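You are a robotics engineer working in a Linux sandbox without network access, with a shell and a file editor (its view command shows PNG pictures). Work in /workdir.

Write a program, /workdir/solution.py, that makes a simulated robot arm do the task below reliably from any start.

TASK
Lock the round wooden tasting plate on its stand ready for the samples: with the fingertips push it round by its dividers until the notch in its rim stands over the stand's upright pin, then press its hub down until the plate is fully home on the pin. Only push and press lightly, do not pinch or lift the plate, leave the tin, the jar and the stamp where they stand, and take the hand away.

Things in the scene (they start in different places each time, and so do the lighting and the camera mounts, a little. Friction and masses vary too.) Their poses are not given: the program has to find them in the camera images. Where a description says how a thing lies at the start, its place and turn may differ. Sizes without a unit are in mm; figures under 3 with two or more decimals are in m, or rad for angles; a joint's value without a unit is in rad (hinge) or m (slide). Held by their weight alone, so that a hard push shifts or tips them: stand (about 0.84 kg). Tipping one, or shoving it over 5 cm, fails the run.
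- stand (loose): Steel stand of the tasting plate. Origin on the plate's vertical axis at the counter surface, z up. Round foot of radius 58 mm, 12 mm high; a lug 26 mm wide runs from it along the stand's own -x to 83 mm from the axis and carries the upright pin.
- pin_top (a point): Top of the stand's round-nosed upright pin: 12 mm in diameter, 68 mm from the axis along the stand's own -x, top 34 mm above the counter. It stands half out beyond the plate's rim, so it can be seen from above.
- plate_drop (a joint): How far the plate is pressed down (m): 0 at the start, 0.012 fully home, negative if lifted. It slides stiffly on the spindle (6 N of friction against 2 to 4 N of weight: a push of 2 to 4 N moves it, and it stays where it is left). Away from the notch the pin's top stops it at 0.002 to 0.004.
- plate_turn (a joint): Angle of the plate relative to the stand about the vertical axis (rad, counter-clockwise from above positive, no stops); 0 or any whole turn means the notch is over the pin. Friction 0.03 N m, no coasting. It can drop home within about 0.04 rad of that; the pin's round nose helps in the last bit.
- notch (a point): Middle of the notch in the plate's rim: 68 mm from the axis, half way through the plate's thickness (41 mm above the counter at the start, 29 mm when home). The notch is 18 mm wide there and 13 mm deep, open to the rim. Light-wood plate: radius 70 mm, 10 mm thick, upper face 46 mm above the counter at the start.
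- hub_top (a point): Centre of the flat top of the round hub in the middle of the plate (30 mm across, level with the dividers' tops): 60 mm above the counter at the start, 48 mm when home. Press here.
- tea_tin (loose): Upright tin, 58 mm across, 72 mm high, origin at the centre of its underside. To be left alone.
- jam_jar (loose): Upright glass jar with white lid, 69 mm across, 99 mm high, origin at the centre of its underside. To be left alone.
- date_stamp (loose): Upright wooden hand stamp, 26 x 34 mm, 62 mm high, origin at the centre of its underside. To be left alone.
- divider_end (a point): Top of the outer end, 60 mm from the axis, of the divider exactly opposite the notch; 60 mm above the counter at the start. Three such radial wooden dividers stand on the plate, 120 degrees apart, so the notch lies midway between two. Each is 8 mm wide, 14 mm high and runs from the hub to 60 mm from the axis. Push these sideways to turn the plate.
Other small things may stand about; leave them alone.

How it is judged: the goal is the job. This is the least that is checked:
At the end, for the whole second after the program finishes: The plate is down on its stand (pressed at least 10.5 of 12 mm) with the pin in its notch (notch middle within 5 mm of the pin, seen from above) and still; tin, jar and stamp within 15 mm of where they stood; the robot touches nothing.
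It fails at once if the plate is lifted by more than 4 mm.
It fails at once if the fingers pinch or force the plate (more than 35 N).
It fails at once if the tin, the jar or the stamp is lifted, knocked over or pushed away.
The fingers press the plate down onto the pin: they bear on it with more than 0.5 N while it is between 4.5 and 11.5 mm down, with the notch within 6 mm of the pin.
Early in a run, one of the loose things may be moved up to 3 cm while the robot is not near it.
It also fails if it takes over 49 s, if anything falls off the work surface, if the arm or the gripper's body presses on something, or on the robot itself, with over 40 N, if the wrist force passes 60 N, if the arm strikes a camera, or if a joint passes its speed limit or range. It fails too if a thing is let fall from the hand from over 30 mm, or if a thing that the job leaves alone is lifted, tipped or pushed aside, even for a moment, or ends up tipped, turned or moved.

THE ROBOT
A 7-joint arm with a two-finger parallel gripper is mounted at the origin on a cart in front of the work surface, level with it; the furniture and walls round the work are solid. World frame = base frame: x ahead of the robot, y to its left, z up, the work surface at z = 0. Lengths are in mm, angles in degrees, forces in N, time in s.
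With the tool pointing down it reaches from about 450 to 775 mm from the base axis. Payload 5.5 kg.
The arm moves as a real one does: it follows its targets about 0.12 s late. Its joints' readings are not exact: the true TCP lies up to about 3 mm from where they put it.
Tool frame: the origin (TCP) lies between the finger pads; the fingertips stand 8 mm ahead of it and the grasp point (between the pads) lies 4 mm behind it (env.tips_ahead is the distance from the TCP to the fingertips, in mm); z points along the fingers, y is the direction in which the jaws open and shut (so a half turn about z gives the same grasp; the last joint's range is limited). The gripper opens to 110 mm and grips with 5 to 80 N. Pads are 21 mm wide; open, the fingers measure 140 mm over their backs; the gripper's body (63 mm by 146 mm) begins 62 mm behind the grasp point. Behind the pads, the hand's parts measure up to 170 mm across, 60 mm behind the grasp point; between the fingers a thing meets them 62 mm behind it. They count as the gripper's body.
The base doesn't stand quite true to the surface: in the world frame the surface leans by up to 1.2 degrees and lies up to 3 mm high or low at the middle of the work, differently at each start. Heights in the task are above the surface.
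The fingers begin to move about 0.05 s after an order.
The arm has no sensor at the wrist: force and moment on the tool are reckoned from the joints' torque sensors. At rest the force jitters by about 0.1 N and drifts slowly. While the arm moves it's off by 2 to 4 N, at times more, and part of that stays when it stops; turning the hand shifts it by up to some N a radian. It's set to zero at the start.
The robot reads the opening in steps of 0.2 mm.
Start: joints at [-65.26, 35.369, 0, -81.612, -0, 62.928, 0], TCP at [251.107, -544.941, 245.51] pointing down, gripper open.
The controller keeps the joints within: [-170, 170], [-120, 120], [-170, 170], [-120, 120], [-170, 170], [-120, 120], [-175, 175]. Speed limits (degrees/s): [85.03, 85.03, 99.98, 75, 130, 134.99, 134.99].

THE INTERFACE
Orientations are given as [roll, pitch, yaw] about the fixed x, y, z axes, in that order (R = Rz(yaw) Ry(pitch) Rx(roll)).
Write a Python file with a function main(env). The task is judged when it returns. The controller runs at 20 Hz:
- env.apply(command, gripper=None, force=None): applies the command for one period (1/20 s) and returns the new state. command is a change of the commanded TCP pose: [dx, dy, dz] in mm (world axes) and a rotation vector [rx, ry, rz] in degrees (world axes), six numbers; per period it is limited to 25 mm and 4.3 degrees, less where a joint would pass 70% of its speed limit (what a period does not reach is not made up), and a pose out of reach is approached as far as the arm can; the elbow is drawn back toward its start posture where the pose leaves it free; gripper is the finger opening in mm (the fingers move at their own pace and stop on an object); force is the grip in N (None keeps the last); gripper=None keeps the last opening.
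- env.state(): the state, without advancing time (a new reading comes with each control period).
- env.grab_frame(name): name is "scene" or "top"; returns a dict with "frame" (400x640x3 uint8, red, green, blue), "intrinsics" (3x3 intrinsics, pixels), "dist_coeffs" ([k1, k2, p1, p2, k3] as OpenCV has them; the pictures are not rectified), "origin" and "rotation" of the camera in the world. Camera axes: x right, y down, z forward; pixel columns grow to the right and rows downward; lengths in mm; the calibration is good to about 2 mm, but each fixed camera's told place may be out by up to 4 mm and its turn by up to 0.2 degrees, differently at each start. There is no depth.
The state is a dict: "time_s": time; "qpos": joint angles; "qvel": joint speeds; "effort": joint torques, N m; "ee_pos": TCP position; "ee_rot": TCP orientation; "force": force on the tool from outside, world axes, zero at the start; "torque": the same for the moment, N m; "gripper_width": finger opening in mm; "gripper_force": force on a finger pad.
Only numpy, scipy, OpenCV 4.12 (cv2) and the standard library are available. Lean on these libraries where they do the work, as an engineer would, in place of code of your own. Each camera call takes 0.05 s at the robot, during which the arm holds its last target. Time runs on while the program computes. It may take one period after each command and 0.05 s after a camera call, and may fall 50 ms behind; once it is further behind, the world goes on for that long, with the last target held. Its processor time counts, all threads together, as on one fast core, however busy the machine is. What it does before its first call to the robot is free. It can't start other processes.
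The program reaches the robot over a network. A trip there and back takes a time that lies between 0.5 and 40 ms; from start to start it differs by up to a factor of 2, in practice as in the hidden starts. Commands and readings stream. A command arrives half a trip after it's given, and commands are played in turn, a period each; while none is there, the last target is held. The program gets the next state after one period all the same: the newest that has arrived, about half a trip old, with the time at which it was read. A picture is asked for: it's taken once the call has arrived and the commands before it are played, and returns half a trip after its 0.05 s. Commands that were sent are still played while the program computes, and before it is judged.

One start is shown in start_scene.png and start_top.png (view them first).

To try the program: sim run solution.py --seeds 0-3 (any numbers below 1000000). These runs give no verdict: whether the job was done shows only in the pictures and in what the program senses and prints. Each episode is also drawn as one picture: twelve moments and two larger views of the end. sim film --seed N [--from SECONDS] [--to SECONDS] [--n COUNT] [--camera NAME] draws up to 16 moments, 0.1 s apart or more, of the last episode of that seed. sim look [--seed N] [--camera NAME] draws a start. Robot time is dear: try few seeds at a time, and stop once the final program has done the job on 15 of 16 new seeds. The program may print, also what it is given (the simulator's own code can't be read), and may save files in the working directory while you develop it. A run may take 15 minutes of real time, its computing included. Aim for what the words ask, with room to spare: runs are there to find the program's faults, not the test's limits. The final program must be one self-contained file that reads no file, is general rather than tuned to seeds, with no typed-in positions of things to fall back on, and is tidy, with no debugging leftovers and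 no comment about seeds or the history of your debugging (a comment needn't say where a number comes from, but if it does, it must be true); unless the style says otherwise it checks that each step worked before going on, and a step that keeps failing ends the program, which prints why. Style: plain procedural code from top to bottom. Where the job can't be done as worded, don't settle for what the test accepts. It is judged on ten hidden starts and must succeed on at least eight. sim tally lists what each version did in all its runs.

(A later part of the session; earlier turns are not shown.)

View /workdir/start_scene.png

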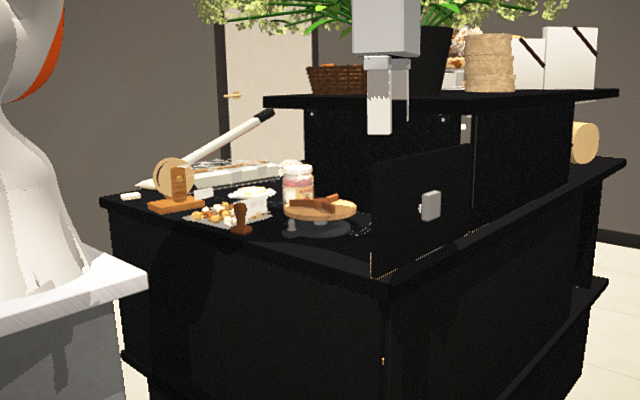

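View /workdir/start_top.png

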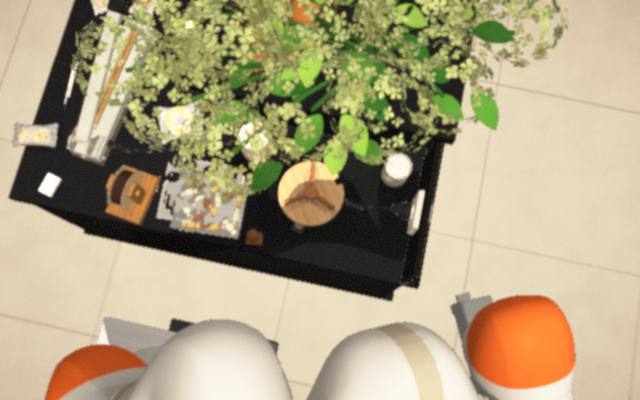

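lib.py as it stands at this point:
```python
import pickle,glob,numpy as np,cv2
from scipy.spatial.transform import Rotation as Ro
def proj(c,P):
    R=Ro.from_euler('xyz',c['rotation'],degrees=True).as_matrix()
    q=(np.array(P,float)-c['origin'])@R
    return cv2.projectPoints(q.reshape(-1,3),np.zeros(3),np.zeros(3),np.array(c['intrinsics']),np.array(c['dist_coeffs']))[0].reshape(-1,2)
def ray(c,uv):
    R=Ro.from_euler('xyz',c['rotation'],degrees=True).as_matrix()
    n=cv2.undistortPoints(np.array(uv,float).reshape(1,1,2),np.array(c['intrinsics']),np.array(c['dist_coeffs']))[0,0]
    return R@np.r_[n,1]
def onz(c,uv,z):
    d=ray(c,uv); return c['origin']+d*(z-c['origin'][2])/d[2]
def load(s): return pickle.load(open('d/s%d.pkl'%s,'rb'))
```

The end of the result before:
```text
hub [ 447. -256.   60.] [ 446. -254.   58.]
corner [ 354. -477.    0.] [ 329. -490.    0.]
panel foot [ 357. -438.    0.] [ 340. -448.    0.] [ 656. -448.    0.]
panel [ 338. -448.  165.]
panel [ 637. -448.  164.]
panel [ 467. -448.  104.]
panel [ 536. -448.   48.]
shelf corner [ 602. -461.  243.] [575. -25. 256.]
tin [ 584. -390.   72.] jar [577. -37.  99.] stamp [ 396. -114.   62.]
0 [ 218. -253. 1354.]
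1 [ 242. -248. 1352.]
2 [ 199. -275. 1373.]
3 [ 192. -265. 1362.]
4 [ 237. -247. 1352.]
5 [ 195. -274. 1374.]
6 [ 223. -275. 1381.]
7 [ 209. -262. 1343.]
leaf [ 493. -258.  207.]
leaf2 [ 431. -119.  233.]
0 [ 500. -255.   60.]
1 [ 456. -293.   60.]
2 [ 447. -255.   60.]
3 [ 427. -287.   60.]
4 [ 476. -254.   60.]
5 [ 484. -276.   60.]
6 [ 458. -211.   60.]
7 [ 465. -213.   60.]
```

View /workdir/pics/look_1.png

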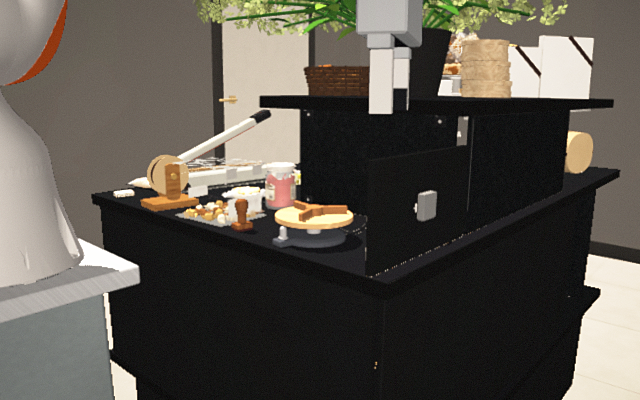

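```bash
cd /workdir; cat > vis.py <<'E'
import cv2
import numpy as np
from scipy.optimize import least_squares
from scipy.spatial.transform import Rotation
from scipy.special import expit

# Plate and stand: mm, heights above the counter.
PLATE_R, PLATE_UNDER, PLATE_TOP = 70.0, 36.0, 46.0
HUB_R, HUB_TOP = 15.0, 60.0
DIVIDER_END, DIVIDER_HALF = 60.0, 4.0
NOTCH_INNER, NOTCH_HALF = 57.0, 9.0
LUG_END, LUG_HALF, LUG_TOP = 83.0, 13.0, 12.0
PIN_AT, PIN_R, PIN_TOP = 68.0, 6.0, 34.0
THIRD = 2 * np.pi / 3


def wrap(angle):
    return (angle + np.pi) % (2 * np.pi) - np.pi


def unit(angle):
    return np.stack([np.cos(angle), np.sin(angle)], axis=-1)


def camera_axes(shot):
    return Rotation.from_euler("xyz", shot["rotation"], degrees=True).as_matrix()


def project(shot, xy, z):
    """Pixels of the world points xy (any shape ending in 2) at height z."""
    points = np.concatenate([xy, np.full(xy.shape[:-1] + (1,), z)], axis=-1)
    local = (points.reshape(-1, 3) - shot["origin"]) @ camera_axes(shot)
    pixels, _ = cv2.projectPoints(local, np.zeros(3), np.zeros(3),
                                  np.array(shot["intrinsics"]), np.array(shot["dist_coeffs"]))
    return pixels.reshape(xy.shape)


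def sight_slopes(shot, pixels):
    """Change of world x, y per mm of height along the line of sight of each pixel."""
    flat = cv2.undistortPoints(np.asarray(pixels, float).reshape(-1, 1, 2),
                               np.array(shot["intrinsics"]), np.array(shot["dist_coeffs"]))[:, 0]
    rays = np.c_[flat, np.ones(len(flat))] @ camera_axes(shot).T
    return rays[:, :2] / rays[:, 2:]


def at_height(shot, slopes, z):
    return shot["origin"][:2] + slopes * (z - shot["origin"][2])


def colours_at(shot, xy, z):
    """Colours seen at a two-dimensional array of world points."""
    return cv2.remap(shot["frame"], project(shot, xy, z).astype(np.float32), None, cv2.INTER_LINEAR)


def polar_patch(centre, angles, along, across):
    """For each angle, a row of points that fill a rectangle turned to that angle."""
    a, b = (grid.reshape(1, -1, 1) for grid in np.meshgrid(along, across))
    return centre + a * unit(angles)[:, None] + b * unit(angles + np.pi / 2)[:, None]


def is_wood(rgb):
    r, g, b = np.moveaxis(rgb, -1, 0)
    return (r > 110) & (r - b > 0.17 * r) & (g - r < 8)


def is_leaf(rgb):
    r, g, b = np.moveaxis(rgb, -1, 0)
    return (g - r > 10) & (g - b > 25)


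def rough_centre(shot):
    """Centre of the wooden disc of the plate's size that stands out best."""
    frame = shot["frame"]
    radius = PLATE_R * shot["intrinsics"][0][0] / (shot["origin"][2] - PLATE_TOP)
    half = int(1.25 * radius)
    distance = np.hypot(*np.mgrid[-half:half + 1, -half:half + 1]) / radius
    disc, ring = distance < 0.97, (distance > 1.03) & (distance < 1.22)
    kernel = (disc / disc.sum() - ring / ring.sum()).astype(np.float32)
    _, score, _, pixel = cv2.minMaxLoc(cv2.filter2D(is_wood(frame).astype(np.float32), -1, kernel))
    return at_height(shot, sight_slopes(shot, pixel), PLATE_TOP)[0], score


def rough_angles(shot, centre):
    """Directions of the notch and of the pin from the plate's axis."""
    angles = np.radians(np.arange(0.0, 360.0, 2.0))
    tops = colours_at(shot, polar_patch(centre, angles, np.arange(22.0, 58, 3), [-2.0, 0, 2]), HUB_TOP)
    green = tops[..., 1].mean(axis=1).reshape(3, -1).sum(axis=0)
    gaps = angles[np.argmin(green)] + np.pi + THIRD * np.arange(3)

    # The notch is in the gap whose rim shows no wood; a leaf in the way counts as undecided.
    rims = colours_at(shot, polar_patch(centre, gaps, np.arange(60.0, 67, 1.5), np.arange(-5.0, 6, 2)), PLATE_TOP)
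    notch = gaps[np.argmin((is_wood(rims) + 0.5 * is_leaf(rims)).mean(axis=1))]

    def steel(across):
        rgb = colours_at(shot, polar_patch(centre, angles, np.arange(73.0, 82, 2), across), LUG_TOP)
        return np.clip(rgb.min(axis=-1) - np.ptp(rgb, axis=-1), 0, 120).mean(axis=1)

    lug = np.minimum(steel([-10.0, -7, -4]), steel([4.0, 7, 10]))
    lug -= np.maximum(steel([-23.0, -20, -17]), steel([17.0, 20, 23]))
    return notch, angles[np.argmax(lug)], lug.max()


def bar_distance(xy, angle, start, end, half):
    """Signed distance to a radial bar."""
    along, across = xy @ unit(angle), xy @ unit(angle + np.pi / 2)
    return np.maximum(np.abs(across) - half, np.maximum(start - along, along - end))


def face_shares(planes, pose):
    """Share of each pixel that each face of the stand and plate covers, the counter last."""
    centre, (notch, pin, blur), shift = pose[:2], pose[2:5], pose[5:]

    def star(z):
        xy = planes[z] - centre - shift
        bars = [bar_distance(xy, notch + np.pi + k * THIRD, 0, DIVIDER_END, DIVIDER_HALF) for k in range(3)]
        return np.min(bars + [np.hypot(*xy.T) - HUB_R], axis=0)

    def disc(z):
        xy = planes[z] - centre
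        return np.maximum(np.hypot(*xy.T) - PLATE_R, -bar_distance(xy, notch, NOTCH_INNER, LUG_END, NOTCH_HALF))

    def post(z):
        return np.hypot(*(planes[z] - centre - PIN_AT * unit(pin)).T) - PIN_R

    def lug(z):
        return bar_distance(planes[z] - centre, pin, 0, LUG_END, LUG_HALF)

    shares, covered = [], 0.0
    for distance in (star(HUB_TOP), star(PLATE_TOP), disc(PLATE_TOP), disc(PLATE_UNDER),
                     post(PIN_TOP - PIN_R), post(LUG_TOP), lug(LUG_TOP), lug(0.0)):
        share = np.maximum(expit(-distance / blur) - covered, 0)
        shares.append(share)
        covered = covered + share
    return np.array(shares + [1 - covered]).T


def fit_plate(shot, centre, notch, pin):
    middle = project(shot, centre, PLATE_TOP).round().astype(int)
    pixels = middle + np.mgrid[-55:56, -55:56].reshape(2, -1).T
    pixels = pixels[((pixels >= 0) & (pixels < shot["frame"].shape[1::-1])).all(axis=1)]
    slopes = sight_slopes(shot, pixels)
    rgb = shot["frame"][pixels[:, 1], pixels[:, 0]]
    on_plate = np.hypot(*(at_height(shot, slopes, PLATE_TOP) - centre).T) < PLATE_R + 8
    on_lug = bar_distance(at_height(shot, slopes, LUG_TOP) - centre, pin, 0, LUG_END, LUG_HALF) < 8
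    leaves = cv2.dilate(is_leaf(shot["frame"]).astype(np.uint8), np.ones((5, 5), np.uint8))
    keep = (on_plate | on_lug) & (leaves[pixels[:, 1], pixels[:, 0]] == 0)
    rgb, slopes = rgb[keep], slopes[keep]
    planes = {z: at_height(shot, slopes, z) for z in (0.0, LUG_TOP, PIN_TOP - PIN_R, PLATE_UNDER, PLATE_TOP, HUB_TOP)}

    def misfit(pose):
        shares = face_shares(planes, pose)
        palette = np.linalg.solve(shares.T @ shares + 1e-3 * np.eye(shares.shape[1]), shares.T @ rgb)
        return (shares @ palette - rgb).ravel()

    fit = least_squares(misfit, [*centre, notch, pin, 1.3, 0, 0], x_scale=[1, 1, 0.02, 0.02, 0.3, 1, 1],
                        loss="soft_l1", f_scale=10, ftol=1e-4, max_nfev=12)
    dbg=np.zeros_like(shot['frame']); dbg[pixels[keep,1],pixels[keep,0]]=fit.fun.reshape(-1,3)+rgb
    return fit.x, np.sqrt(np.mean(fit.fun ** 2)), dbg, fit.nfev
E
cat > t.py <<'E'
from lib import *
import vis,time,sys
np.set_printoptions(precision=2,suppress=True)
T=[]
for s in range(8):
    o=load(s); sh=dict(o['top'][0]); sh['frame']=np.mean([c['frame'] for c in o['top'][:2]],0).astype(np.float32)
    t=time.process_time()
    c,sc=vis.rough_centre(sh); n,p,l=vis.rough_angles(sh,c)
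    t1=time.process_time()
    x,r,dbg,nf=vis.fit_plate(sh,c,n,p)
    print(s,c,'%.2f %.0f'%(sc,l),np.degrees([n,p]),x[:2],np.degrees(x[2:4]),x[4:],'%.1f'%r,nf,'%.2f %.2f'%(t1-t,time.process_time()-t1))
    sh2=dict(sh);sh2['frame']=np.mean([c['frame'] for c in o['top'][2:]],0).astype(np.float32)
    print('     ',np.degrees(vis.fit_plate(sh2,c,n,p)[0][2:4]-x[2:4]))
    u,v=vis.project(sh,c,46).astype(int)
    cr=lambda im:cv2.resize(np.clip(im[v-50:v+50,u-50:u+50,::-1],0,255).astype(np.uint8),None,fx=3,fy=3,interpolation=cv2.INTER_NEAREST)
    T.append(np.hstack([cr(sh['frame']),cr(dbg),cr(128+2*(sh['frame']-dbg))]))
cv2.imwrite('top.png',np.vstack([np.hstack(T[i:i+2]) for i in range(0,8,2)]))
E
OMP_NUM_THREADS=1 python3 t.py
```

View /workdir/top.png

```text
0 [ 499.68 -253.78] 0.92 69 [414. 144.] [ 502.84 -253.11] [413.17 145.33] [ 1.36 -0.57 -0.31] 11.2 8 0.02 0.09
      [-0.01  0.01]
1 [ 456.42 -293.23] 0.99 65 [336. 208.] [ 458.14 -292.95] [335.29 207.76] [ 1.25 -0.54  0.98] 11.2 6 0.02 0.07
      [-0.   -0.01]
2 [ 446.41 -255.31] 0.99 67 [380. 168.] [ 448.77 -254.21] [378.88 169.5 ] [ 1.4  -1.52 -3.57] 12.4 7 0.02 0.08
      [ 0.02 -0.04]
3 [ 427.4  -286.87] 0.99 69 [252. 186.] [ 429.88 -287.29] [252.14 185.75] [ 1.32 -2.07  0.05] 11.1 6 0.02 0.07
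      [0.   0.01]
4 [ 473.74 -255.77] 0.96 60 [360. 148.] [ 477.91 -254.64] [360.62 151.11] [ 1.2  -0.54 -0.01] 7.9 11 0.02 0.11
      [0.01 0.03]
5 [ 482.77 -277.48] 0.97 52 [232. 176.] [ 485.29 -276.52] [232.86 177.71] [ 1.24 -0.49  0.54] 9.1 8 0.02 0.08
      [-0.01  0.02]
6 [ 457.88 -211.44] 0.99 66 [496. 178.] [ 459.61 -210.71] [495.29 179.09] [ 1.21 -0.97  0.03] 9.9 6 0.02 0.07
      [-0.  0.]
7 [ 465.32 -211.56] 0.99 65 [274. 150.] [ 468.14 -212.87] [273.64 149.68] [ 1.27 -1.33 -0.17] 8.5 9 0.02 0.09
      [-0.01 -0.01]
```

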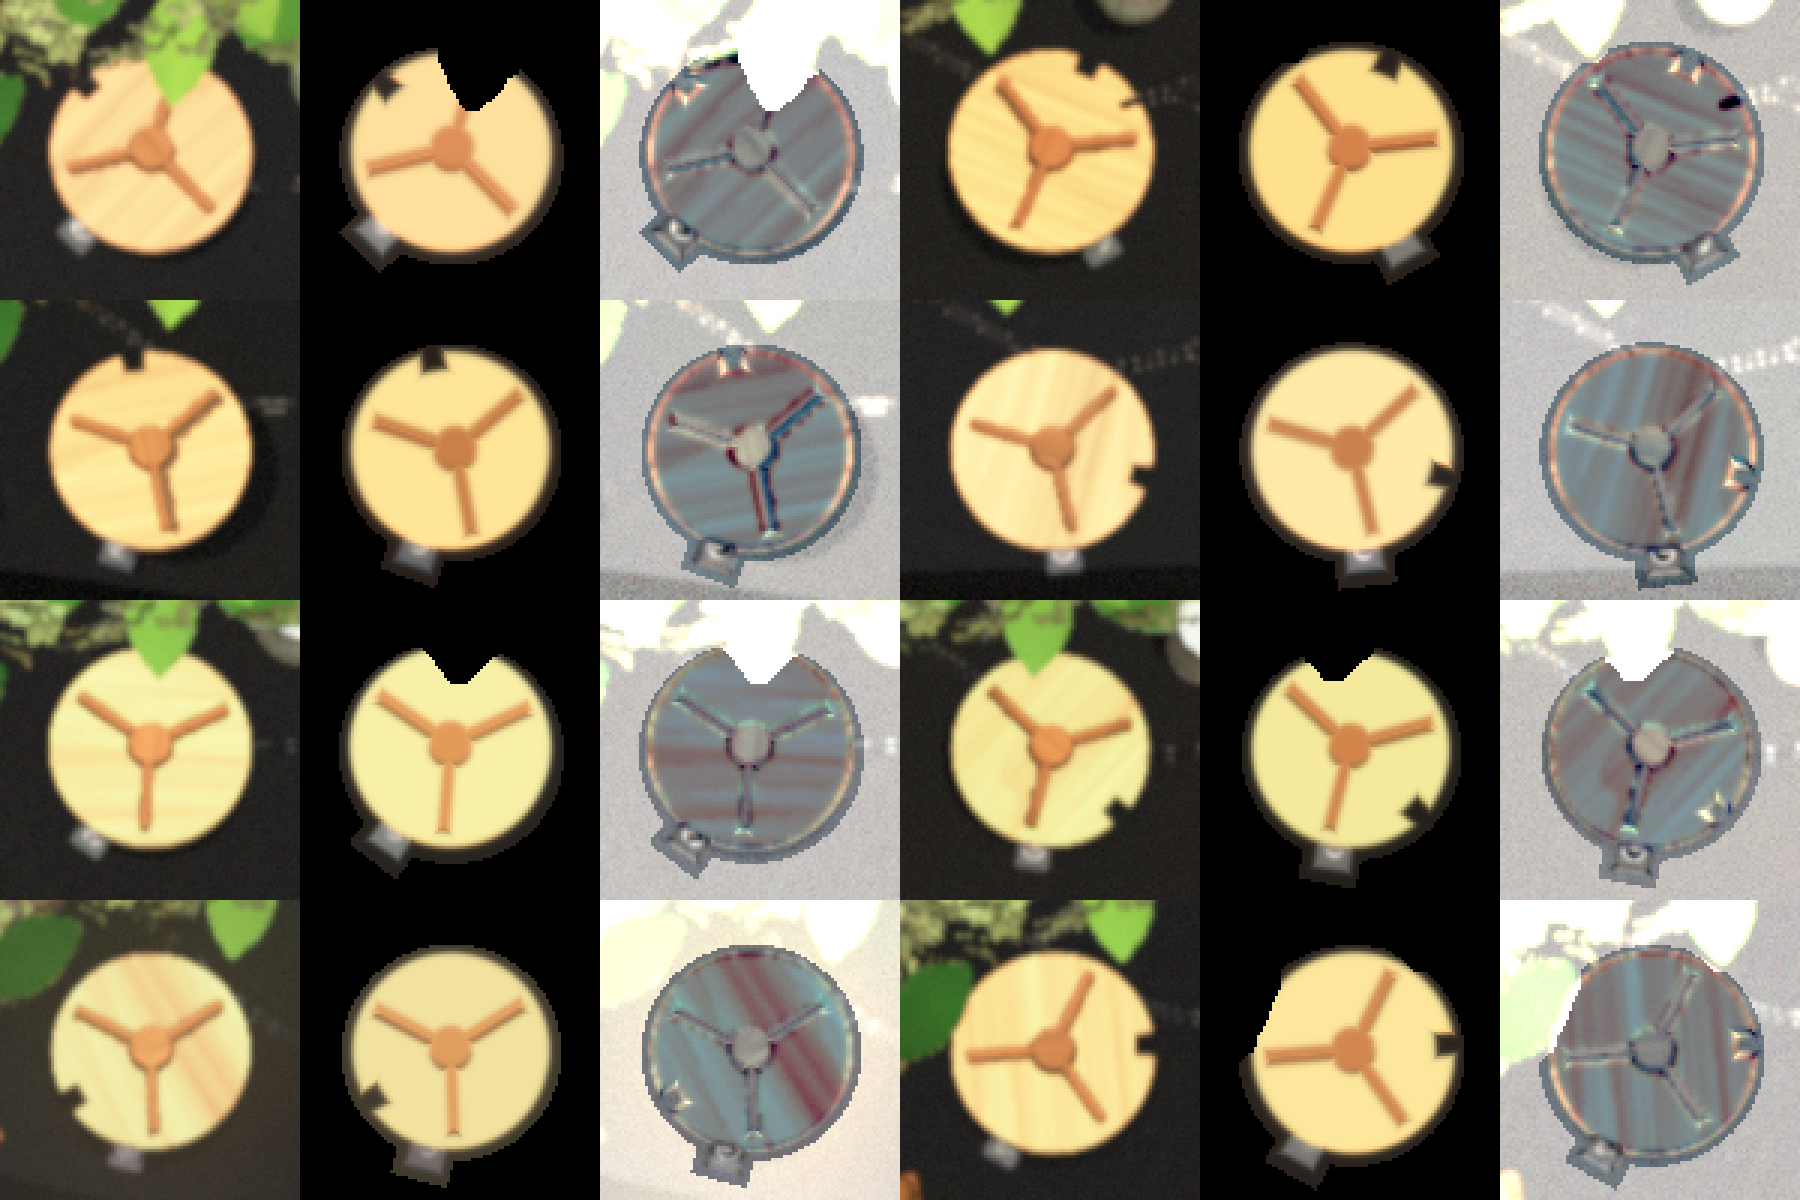

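```bash
cd /workdir; cp vis.py probe.py; cat >> probe.py <<'E'

import pickle
def main(env):
    log=[];shots=[]
    s=env.state(); cmd=np.array(s['ee_pos'])
    def step(p,rot=(0,0,0),tag=''):
        nonlocal cmd
        s=env.apply([*(p-cmd),*rot],gripper=0,force=20); cmd=np.array(p,float)
        log.append((tag,cmd.copy(),s)); return s
    def go(p,v,rot=np.zeros(3),tag=''):
        a=cmd.copy();p=np.array(p,float);n=max(4,int(np.linalg.norm(p-a)/v*20*1.57))
        u=(1-np.cos(np.linspace(0,np.pi,n+1)))/2
        for k in range(n):
            s=step(a+(p-a)*u[k+1],rot*(u[k+1]-u[k]),tag)
            if np.linalg.norm(s['force'])>18: raise SystemExit('force')
    def wait(n,tag='w'):
        for _ in range(n): step(cmd,tag=tag)
    def snap():
        shots.append((env.grab_frame('top'),env.grab_frame('scene'),env.state()))
    def look():
        snap(); sh=dict(shots[-1][0]); sh['frame']=sh['frame'].astype(np.float32)
        c,sc=rough_centre(sh); n,p,l=rough_angles(sh,c); x=fit_plate(sh,c,n,p)[0]; print(x,np.degrees(x[2:4])); return x
    try:
        R=Rotation.from_euler('xyz',[180,0,90],degrees=True)*Rotation.from_euler('xyz',s['ee_rot'],degrees=True).inv()
        go([240,-400,150],220,R.as_rotvec(degrees=True),'park'); wait(5)
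        x=look(); c=x[:2]
        go([330,-320,130],150,tag='via')
        go([*c,90],100,tag='hover'); wait(10); snap()
        go([*c,80],50); wait(8)
        f0=np.mean([l[2]['force'][2] for l in log[-3:]])
        for i in range(100):
            s=step(cmd-[0,0,.4],tag='down')
            if s['force'][2]-f0>11: break
        wait(8); snap()
        go([*c,90],40,tag='up'); wait(6); snap()
        go([330,-320,130],200,tag='via');go([240,-400,150],200);wait(5);look()
    finally:
        pickle.dump((log,shots),open('/workdir/d/probe.pkl','wb'))
E
sim run probe.py --seeds 2; python3 -c "
import pickle,numpy as np
np.set_printoptions(precision=2,suppress=True,linewidth=150)
log,sh=pickle.load(open('d/probe.pkl','rb'))
for i,(t,c,s) in enumerate(log):
    if t in('down','w','up') or i%3==0: print(t,'%.2f'%s['time_s'],c,s['ee_pos']-c,s['force'],s['gripper_width'])
"
```

```text
seed 2: ran (14.34 s, 0.21 s of it while the program computed)
  peaks (forces smoothed over 0.04 s; joint_speed as a share of its limit): {'wrist_N': 17.94, 'joint_speed': 0.49}
  printed:
    [ 448.79549987 -254.20730077    6.61342228    2.95816842    1.39144856
       -1.5282316    -3.58981746] [378.92118458 169.49056567]
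    [ 462.26670354 -244.02510134    6.6119651     2.956176      1.33643791
       -1.25805359   -3.39524492] [378.83769473 169.37640843]
seed 2 drawn, picture: /workdir/pics/film_9_2.png
1 run
park 0.05 [ 251.07 -544.32  245.1 ] [ 0.05 -0.62  0.4 ] [ 0.03 -0.09 -0.04] 110.594
park 0.20 [ 250.37 -535.23  239.11] [ 0.53 -7.12  4.65] [-0.19 -2.73  0.36] 68.244
park 0.35 [ 248.94 -516.58  226.83] [  1.11 -14.32   9.34] [ 0.63 -2.47  0.6 ] 9.922
park 0.50 [ 246.99 -491.22  210.11] [  1.6  -19.43  12.66] [-0.59 -2.6   1.08] 0.484
park 0.65 [ 244.83 -463.01  191.52] [  1.84 -21.6   14.06] [-0.29 -1.04 -0.03] 0.484
park 0.80 [ 242.78 -436.23  173.88] [  1.78 -20.45  13.31] [-0.2  -0.78 -0.58] 0.484
park 0.95 [ 241.15 -414.98  159.87] [  1.41 -16.17  10.55] [-0.48 -0.01  0.82] 0.484
park 1.10 [ 240.19 -402.47  151.63] [ 0.82 -9.45  6.19] [-1.24 -1.07 -0.47] 0.484
w 1.25 [ 240. -400.  150.] [ 0.16 -1.9   1.3 ] [-0.08  0.95  0.55] 0.484
w 1.30 [ 240. -400.  150.] [ 0.1  -0.75  0.55] [-0.25  0.02  0.17] 0.484
w 1.35 [ 240. -400.  150.] [ 0.02 -0.34  0.24] [-0.33 -0.42  0.36] 0.484
w 1.40 [ 240. -400.  150.] [-0.01 -0.14  0.09] [ 0.25 -0.38  0.43] 0.484
w 1.45 [ 240. -400.  150.] [ 0.   -0.05  0.05] [ 0.24 -0.94  0.48] 0.484
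via 1.77 [ 241.41 -398.74  149.69] [-1.27 -1.15  0.3 ] [-0.29 -1.5   0.34] 0.484
via 1.93 [ 248.59 -392.36  148.09] [-5.54 -4.94  1.23] [-0.73 -1.43  0.17] 0.484
via 2.08 [ 260.89 -381.43  145.36] [-9.38 -8.4   2.08] [-1.41 -2.47 -0.78] 0.484
via 2.23 [ 276.57 -367.5   141.87] [-11.91 -10.7    2.66] [-2.09 -2.13  0.27] 0.484
via 2.38 [ 293.43 -352.5   138.13] [-12.78 -11.5    2.86] [-0.8  -1.73  0.05] 0.484
via 2.52 [ 309.11 -338.57  134.64] [-11.86 -10.68   2.66] [-0.6  -0.2  -1.08] 0.484
via 2.67 [ 321.41 -327.64  131.91] [-9.28 -8.35  2.08] [-0.92 -1.48  0.5 ] 0.484
via 2.83 [ 328.59 -321.26  130.31] [-5.41 -4.84  1.21] [-0.79 -0.94 -0.11] 0.484
hover 2.98 [ 330.15 -319.92  129.95] [-1.26 -1.06  0.3 ] [-0.02 -1.1  -1.6 ] 0.484
hover 3.12 [ 332.41 -318.67  129.19] [-1.84 -1.05  0.61] [-0.86 -2.26 -0.89] 0.484
hover 3.27 [ 337.27 -315.98  127.55] [-3.73 -2.09  1.26] [-0.57 -2.49  0.12] 0.484
hover 3.42 [ 344.51 -311.97  125.11] [-5.55 -3.1   1.87] [ 0.36 -2.5   0.11] 0.484
hover 3.58 [ 353.8  -306.82  121.99] [-7.11 -3.98  2.4 ] [-0.7  -1.48  1.  ] 0.484
hover 3.73 [ 364.72 -300.77  118.31] [-8.35 -4.67  2.82] [-1.4  -1.89  0.07] 0.484
hover 3.88 [ 376.77 -294.1   114.25] [-9.2  -5.16  3.11] [-0.74 -1.88  0.49] 0.484
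hover 4.03 [ 389.4 -287.1  110. ] [-9.65 -5.41  3.26] [-0.57 -2.56 -0.89] 0.484
hover 4.17 [ 402.02 -280.11  105.75] [-9.65 -5.4   3.26] [-1.54 -2.07  0.66] 0.484
hover 4.33 [ 414.07 -273.44  101.69] [-9.19 -5.14  3.11] [ 1.05 -1.6  -0.55] 0.484
hover 4.47 [ 424.99 -267.39   98.01] [-8.33 -4.66  2.82] [ 0.61 -0.77  0.32] 0.484
hover 4.62 [ 434.29 -262.24   94.89] [-7.09 -3.96  2.4 ] [-0.54 -1.45 -0.08] 0.484
hover 4.78 [ 441.53 -258.23   92.45] [-5.52 -3.07  1.87] [ 1.18 -1.49 -0.98] 0.484
hover 4.92 [ 446.39 -255.54   90.81] [-3.7  -2.04  1.25] [-0.29 -1.71  0.15] 0.484
hover 5.08 [ 448.64 -254.29   90.05] [-1.72 -0.94  0.58] [-0.13 -0.95 -0.19] 0.484
w 5.17 [ 448.8  -254.21   90.  ] [-0.49 -0.25  0.16] [-0.09 -1.33  0.03] 0.484
w 5.22 [ 448.8  -254.21   90.  ] [-0.2  -0.1   0.07] [-0.7  -1.63  0.25] 0.484
w 5.28 [ 448.8  -254.21   90.  ] [-0.1  -0.04  0.02] [-0.77 -1.82  0.28] 0.484
w 5.33 [ 448.8  -254.21   90.  ] [-0.07 -0.07  0.01] [-0.75 -1.78  0.44] 0.484
w 5.38 [ 448.8  -254.21   90.  ] [-0.03 -0.02  0.  ] [-0.98 -1.37  0.45] 0.484
w 5.42 [ 448.8  -254.21   90.  ] [-0.01 -0.01  0.  ] [-1.05 -1.51  0.51] 0.484
w 5.47 [ 448.8  -254.21   90.  ] [-0. -0.  0.] [-0.9  -1.56  0.57] 0.484
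w 5.53 [ 448.8  -254.21   90.  ] [-0.01  0.   -0.  ] [-1.22 -1.58  0.49] 0.484
w 5.58 [ 448.8  -254.21   90.  ] [-0.   -0.    0.01] [-1.12 -1.61  0.5 ] 0.484
w 5.62 [ 448.8  -254.21   90.  ] [-0. -0.  0.] [-1.04 -1.63  0.44] 0.484
 5.79 [ 448.8  -254.21   89.33] [-0.01 -0.02  0.66] [-1.15 -1.49  0.56] 0.484
 5.94 [ 448.8  -254.21   82.5 ] [ 0.07 -0.05  5.04] [-1.06 -0.51  1.56] 0.484
w 6.09 [ 448.8  -254.21   80.  ] [-0.03  0.01  1.66] [-0.23  0.08 -0.64] 0.484
w 6.14 [ 448.8  -254.21   80.  ] [-0.06  0.03  0.69] [-0.15 -0.65 -0.08] 0.484
w 6.19 [ 448.8  -254.21   80.  ] [-0.05  0.03  0.27] [-0.2  -0.65  0.37] 0.484
w 6.24 [ 448.8  -254.21   80.  ] [-0.03  0.01  0.1 ] [ 0.32 -0.82  0.34] 0.484
w 6.29 [ 448.8  -254.21   80.  ] [-0.03  0.    0.04] [ 0.31 -0.99  0.5 ] 0.484
w 6.34 [ 448.8  -254.21   80.  ] [-0.01  0.    0.02] [ 0.5  -1.19  0.39] 0.484
w 6.39 [ 448.8  -254.21   80.  ] [-0.01  0.01  0.01] [ 0.53 -1.18  0.37] 0.484
w 6.44 [ 448.8  -254.21   80.  ] [-0.   -0.    0.01] [ 0.42 -1.09  0.49] 0.484
down 6.49 [ 448.8  -254.21   79.6 ] [-0.01 -0.01  0.4 ] [ 0.38 -1.21  0.64] 0.484
down 6.54 [ 448.8  -254.21   79.2 ] [ 0.   -0.01  0.69] [ 0.62 -1.2   0.68] 0.484
down 6.59 [ 448.8  -254.21   78.8 ] [ 0.   -0.01  0.82] [ 0.24 -0.95  0.56] 0.484
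down 6.64 [ 448.8  -254.21   78.4 ] [-0.   -0.01  0.88] [ 0.09 -0.63  0.72] 0.484
down 6.69 [ 448.8  -254.21   78.  ] [ 0.   -0.    0.91] [ 0.19 -1.21  0.19] 0.484
down 6.74 [ 448.8  -254.21   77.6 ] [-0.    0.    0.91] [ 0.7  -0.9   0.13] 0.484
down 6.79 [ 448.8  -254.21   77.2 ] [-0.   -0.01  0.92] [ 0.89 -1.07 -0.03] 0.484
down 6.84 [ 448.8  -254.21   76.8 ] [-0.   -0.    0.92] [ 0.78 -1.12  0.34] 0.484
down 6.89 [ 448.8  -254.21   76.4 ] [-0.01 -0.    0.92] [ 1.08 -0.83  0.67] 0.484
down 6.94 [ 448.8  -254.21   76.  ] [ 0.   -0.01  0.92] [ 0.4 -0.6  0.3] 0.484
down 6.99 [ 448.8  -254.21   75.6 ] [-0.01 -0.01  0.92] [ 0.27 -0.87  0.89] 0.484
down 7.04 [ 448.8  -254.21   75.2 ] [-0.01 -0.01  0.92] [ 0.12 -1.21  0.76] 0.484
down 7.09 [ 448.8  -254.21   74.8 ] [-0.   -0.01  0.92] [-0.18 -1.45  0.51] 0.484
down 7.14 [ 448.8  -254.21   74.4 ] [-0.   -0.    0.92] [ 0.05 -0.72  0.82] 0.484
down 7.19 [ 448.8  -254.21   74.  ] [ 0.   -0.    0.92] [-0.54 -0.88  1.2 ] 0.484
down 7.24 [ 448.8  -254.21   73.6 ] [-0.01 -0.01  0.92] [-1.16 -0.96  0.92] 0.484
down 7.29 [ 448.8  -254.21   73.2 ] [-0.   -0.    0.92] [-1.37 -1.05  1.02] 0.484
down 7.34 [ 448.8  -254.21   72.8 ] [-0.01 -0.    0.92] [-1.6  -0.5   0.59] 0.484
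down 7.39 [ 448.8  -254.21   72.4 ] [-0.01 -0.01  0.92] [-1.   -0.15  0.6 ] 0.484
down 7.44 [ 448.8  -254.21   72.  ] [-0.   -0.01  0.92] [-0.9  -0.4   0.88] 0.484
down 7.49 [ 448.8  -254.21   71.6 ] [-0.    0.    0.92] [-1.35 -0.17  0.62] 0.484
down 7.54 [ 448.8  -254.21   71.2 ] [-0.01 -0.    0.92] [-1.29 -0.78  0.26] 0.484
down 7.59 [ 448.8  -254.21   70.8 ] [-0.   -0.01  0.92] [-1.23 -0.61  0.91] 0.484
down 7.64 [ 448.8  -254.21   70.4 ] [-0.01 -0.    0.92] [-1.27 -0.8   0.49] 0.484
down 7.69 [ 448.8  -254.21   70.  ] [-0.01 -0.01  0.92] [-1.41 -1.17  0.1 ] 0.484
down 7.74 [ 448.8  -254.21   69.6 ] [-0.01 -0.    0.92] [-0.91 -1.09 -0.01] 0.484
down 7.79 [ 448.8  -254.21   69.2 ] [ 0.   -0.01  0.93] [-1.06 -0.56 -0.32] 0.484
down 7.84 [ 448.8  -254.21   68.8 ] [-0.01 -0.01  0.92] [-1.26 -0.92 -0.22] 0.484
down 7.89 [ 448.8  -254.21   68.4 ] [-0.   -0.01  0.92] [-0.78 -1.17 -0.22] 0.484
down 7.94 [ 448.8  -254.21   68.  ] [-0.01 -0.01  0.92] [-0.74 -1.5   0.13] 0.484
down 7.99 [ 448.8  -254.21   67.6 ] [-0.01 -0.01  0.91] [-0.78 -1.56  0.2 ] 0.484
down 8.04 [ 448.8  -254.21   67.2 ] [-0.01 -0.01  0.92] [-0.2  -1.13  0.25] 0.484
down 8.09 [ 448.8  -254.21   66.8 ] [-0.01  0.    0.92] [-0.78 -0.85  2.11] 0.484
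down 8.14 [ 448.8  -254.21   66.4 ] [ 0.03 -0.02  0.96] [-1.03 -0.88  3.41] 0.484
down 8.19 [ 448.8  -254.21   66.  ] [ 0.03 -0.03  0.97] [-0.76 -0.86  2.94] 0.484
down 8.24 [ 448.8  -254.21   65.6 ] [ 0.03 -0.02  0.98] [-1.38 -0.76  2.99] 0.484
down 8.29 [ 448.8  -254.21   65.2 ] [ 0.03 -0.02  0.97] [-1.07 -0.67  3.02] 0.484
down 8.34 [ 448.8  -254.21   64.8 ] [ 0.03 -0.02  0.97] [-1.12 -0.95  2.76] 0.484
down 8.39 [ 448.8  -254.21   64.4 ] [ 0.08 -0.04  1.  ] [ 0.15 -1.03  4.98] 0.484
down 8.44 [ 448.8  -254.21   64.  ] [ 0.2  -0.08  1.06] [ 1.78 -1.12  6.95] 0.484
down 8.49 [ 448.8  -254.21   63.6 ] [ 0.33 -0.12  1.14] [ 2.58 -1.45  9.48] 0.484
down 8.54 [ 448.8  -254.21   63.2 ] [ 0.47 -0.17  1.22] [ 2.74 -1.58 12.36] 0.484
w 8.59 [ 448.8  -254.21   63.2 ] [ 0.6  -0.23  0.92] [ 3.41 -2.   14.88] 0.484
w 8.64 [ 448.8  -254.21   63.2 ] [ 0.69 -0.28  0.71] [ 3.37 -2.62 17.17] 0.484
w 8.69 [ 448.8  -254.21   63.2 ] [ 0.75 -0.3   0.62] [ 3.43 -2.38 17.27] 0.484
w 8.74 [ 448.8  -254.21   63.2 ] [ 0.78 -0.32  0.58] [ 3.65 -2.24 17.39] 0.484
w 8.79 [ 448.8  -254.21   63.2 ] [ 0.79 -0.32  0.57] [ 3.68 -2.36 17.64] 0.484
w 8.84 [ 448.8  -254.21   63.2 ] [ 0.78 -0.33  0.56] [ 3.73 -2.35 17.71] 0.484
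w 8.89 [ 448.8  -254.21   63.2 ] [ 0.78 -0.33  0.56] [ 3.61 -2.33 17.56] 0.484
w 8.94 [ 448.8  -254.21   63.2 ] [ 0.79 -0.33  0.56] [ 3.69 -2.46 17.45] 0.484
up 9.11 [ 448.8  -254.21   63.35] [ 0.77 -0.36  0.41] [ 3.35 -2.6  17.41] 0.484
up 9.16 [ 448.8  -254.21   63.8 ] [ 0.74 -0.34 -0.  ] [ 3.84 -3.   14.87] 0.484
up 9.21 [ 448.8  -254.21   64.53] [ 0.71 -0.3  -0.63] [ 3.72 -2.81  7.57] 0.484
up 9.26 [ 448.8  -254.21   65.53] [ 0.42 -0.15 -1.43] [ 0.15 -1.99 -0.76] 0.484
up 9.31 [ 448.8  -254.21   66.78] [ 0.07 -0.02 -2.21] [-0.29 -1.96 -0.97] 0.484
up 9.36 [ 448.8  -254.21   68.25] [-0.01  0.   -2.82] [ 0.04 -1.55 -0.02] 0.484
up 9.41 [ 448.8  -254.21   69.9 ] [-0.03  0.01 -3.33] [-0.79 -1.76 -0.52] 0.484
up 9.46 [ 448.8  -254.21   71.7 ] [-0.02  0.   -3.75] [-0.59 -2.07  0.38] 0.484
up 9.51 [ 448.8  -254.21   73.62] [-0.02  0.   -4.09] [-0.86 -2.36 -0.33] 0.484
up 9.56 [ 448.8  -254.21   75.6 ] [-0.01  0.01 -4.33] [-1.64 -2.47  0.01] 0.484
up 9.61 [ 448.8  -254.21   77.6 ] [-0.01 -0.   -4.48] [-0.81 -1.15  0.08] 0.484
up 9.66 [ 448.8  -254.21   79.58] [-0.01 -0.   -4.53] [-0.08 -1.65  0.45] 0.484
up 9.71 [ 448.8  -254.21   81.5 ] [-0.01 -0.01 -4.47] [-0.29 -1.2   0.08] 0.484
up 9.76 [ 448.8  -254.21   83.3 ] [ 0.   -0.01 -4.32] [-0.72 -0.81 -0.05] 0.484
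up 9.81 [ 448.8  -254.21   84.95] [ 0.01 -0.01 -4.07] [-1.3  -0.78 -0.53] 0.484
up 9.86 [ 448.8  -254.21   86.42] [ 0.01 -0.01 -3.73] [-0.22 -0.91 -0.98] 0.484
up 9.91 [ 448.8  -254.21   87.67] [ 0.01 -0.01 -3.31] [-0.49 -2.05 -2.16] 0.484
up 9.96 [ 448.8  -254.21   88.67] [ 0.01 -0.02 -2.81] [-0.73 -1.76 -1.94] 0.484
up 10.01 [ 448.8  -254.21   89.4 ] [ 0.02 -0.02 -2.25] [-0.53 -1.75 -0.89] 0.484
up 10.06 [ 448.8  -254.21   89.85] [ 0.02 -0.01 -1.64] [-0.56 -1.33 -0.78] 0.484
up 10.11 [ 448.8  -254.21   90.  ] [ 0.02 -0.01 -0.99] [-0.21 -1.59 -1.53] 0.484
w 10.16 [ 448.8  -254.21   90.  ] [ 0.02 -0.02 -0.47] [-0.07 -1.47 -1.71] 0.484
w 10.21 [ 448.8  -254.21   90.  ] [ 0.02 -0.02 -0.19] [-0.12 -1.68 -1.74] 0.484
w 10.26 [ 448.8  -254.21   90.  ] [ 0.01 -0.01 -0.07] [-0.17 -1.94 -1.84] 0.484
w 10.31 [ 448.8  -254.21   90.  ] [ 0.   -0.01 -0.03] [ 0.02 -1.77 -1.89] 0.484
w 10.36 [ 448.8  -254.21   90.  ] [ 0.   -0.01 -0.01] [ 0.1  -1.9  -1.87] 0.484
w 10.41 [ 448.8  -254.21   90.  ] [-0. -0. -0.] [-0.02 -1.69 -1.83] 0.484
via 10.68 [ 443.43 -257.18   91.81] [ 4.46  2.49 -1.5 ] [ 1.76 -0.02 -1.31] 0.484
via 10.82 [ 428.3  -265.56   96.9 ] [11.59  6.47 -3.89] [ 0.3  -1.62 -1.27] 0.484
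via 10.97 [ 406.13 -277.84  104.37] [16.9   9.3  -5.67] [ 0.9  -1.1   0.31] 0.484
via 11.12 [ 380.94 -291.79  112.85] [19.19 10.46 -6.41] [-0.1  -0.3   0.63] 0.484
via 11.28 [ 357.28 -304.89  120.81] [17.99  9.73 -6.01] [0.04 0.21 1.76] 0.484
via 11.43 [ 339.43 -314.78  126.83] [13.56  7.31 -4.53] [-1.52 -1.31  0.21] 0.484
via 11.57 [ 330.6  -319.67  129.8 ] [ 6.66  3.56 -2.23] [-1.33 -0.69 -1.17] 0.484
 11.72 [ 327.56 -322.17  130.54] [ 3.05  2.37 -0.75] [ 0.81 -1.6   0.07] 0.484
 11.88 [ 315.48 -332.91  133.23] [ 9.35  8.28 -2.07] [ 1.35 -0.19  0.38] 0.484
 12.03 [ 296.05 -350.18  137.55] [14.85 13.09 -3.28] [ 1.87 -1.   -0.98] 0.484
 12.18 [ 273.95 -369.82  142.45] [16.87 14.78 -3.72] [ 0.66 -0.3  -0.8 ] 0.484
 12.32 [ 254.52 -387.09  146.77] [14.81 12.93 -3.27] [-0.26 -2.41 -0.14] 0.484
 12.47 [ 242.44 -397.83  149.46] [ 9.14  7.98 -2.03] [-1.11 -1.71 -0.46] 0.484
w 12.62 [ 240. -400.  150.] [ 1.9   1.63 -0.43] [-2.08 -2.09  0.16] 0.484
w 12.68 [ 240. -400.  150.] [ 0.76  0.65 -0.18] [-1.43 -2.4   0.54] 0.484
w 12.72 [ 240. -400.  150.] [ 0.29  0.24 -0.07] [-0.39 -2.24  0.4 ] 0.484
w 12.78 [ 240. -400.  150.] [ 0.09  0.09 -0.04] [-0.46 -1.44  0.19] 0.484
w 12.82 [ 240. -400.  150.] [ 0.03  0.03 -0.01] [-0.72 -1.74  0.44] 0.484
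```

View /workdir/pics/film_9_2.png

```bash
cd /workdir; python3 -c "
from lib import *
log,sh=pickle.load(open('d/probe.pkl','rb'))
A=[];B=[]
for t,s,st in sh:
    A.append(t['frame'][100:400,200:560,::-1])
    im=cv2.resize(s['frame'][140:260,260:380,::-1],None,fx=3,fy=3,interpolation=cv2.INTER_CUBIC)
    u,v=(proj(s,st['ee_pos']-[0,0,8])[0]-[260,140]+.5)*3
    cv2.circle(im,(int(u),int(v)),2,(0,0,255),-1)
    B.append(im)
cv2.imwrite('top.png',np.vstack([np.hstack(A),np.hstack(B)]))
"
```

View /workdir/top.png

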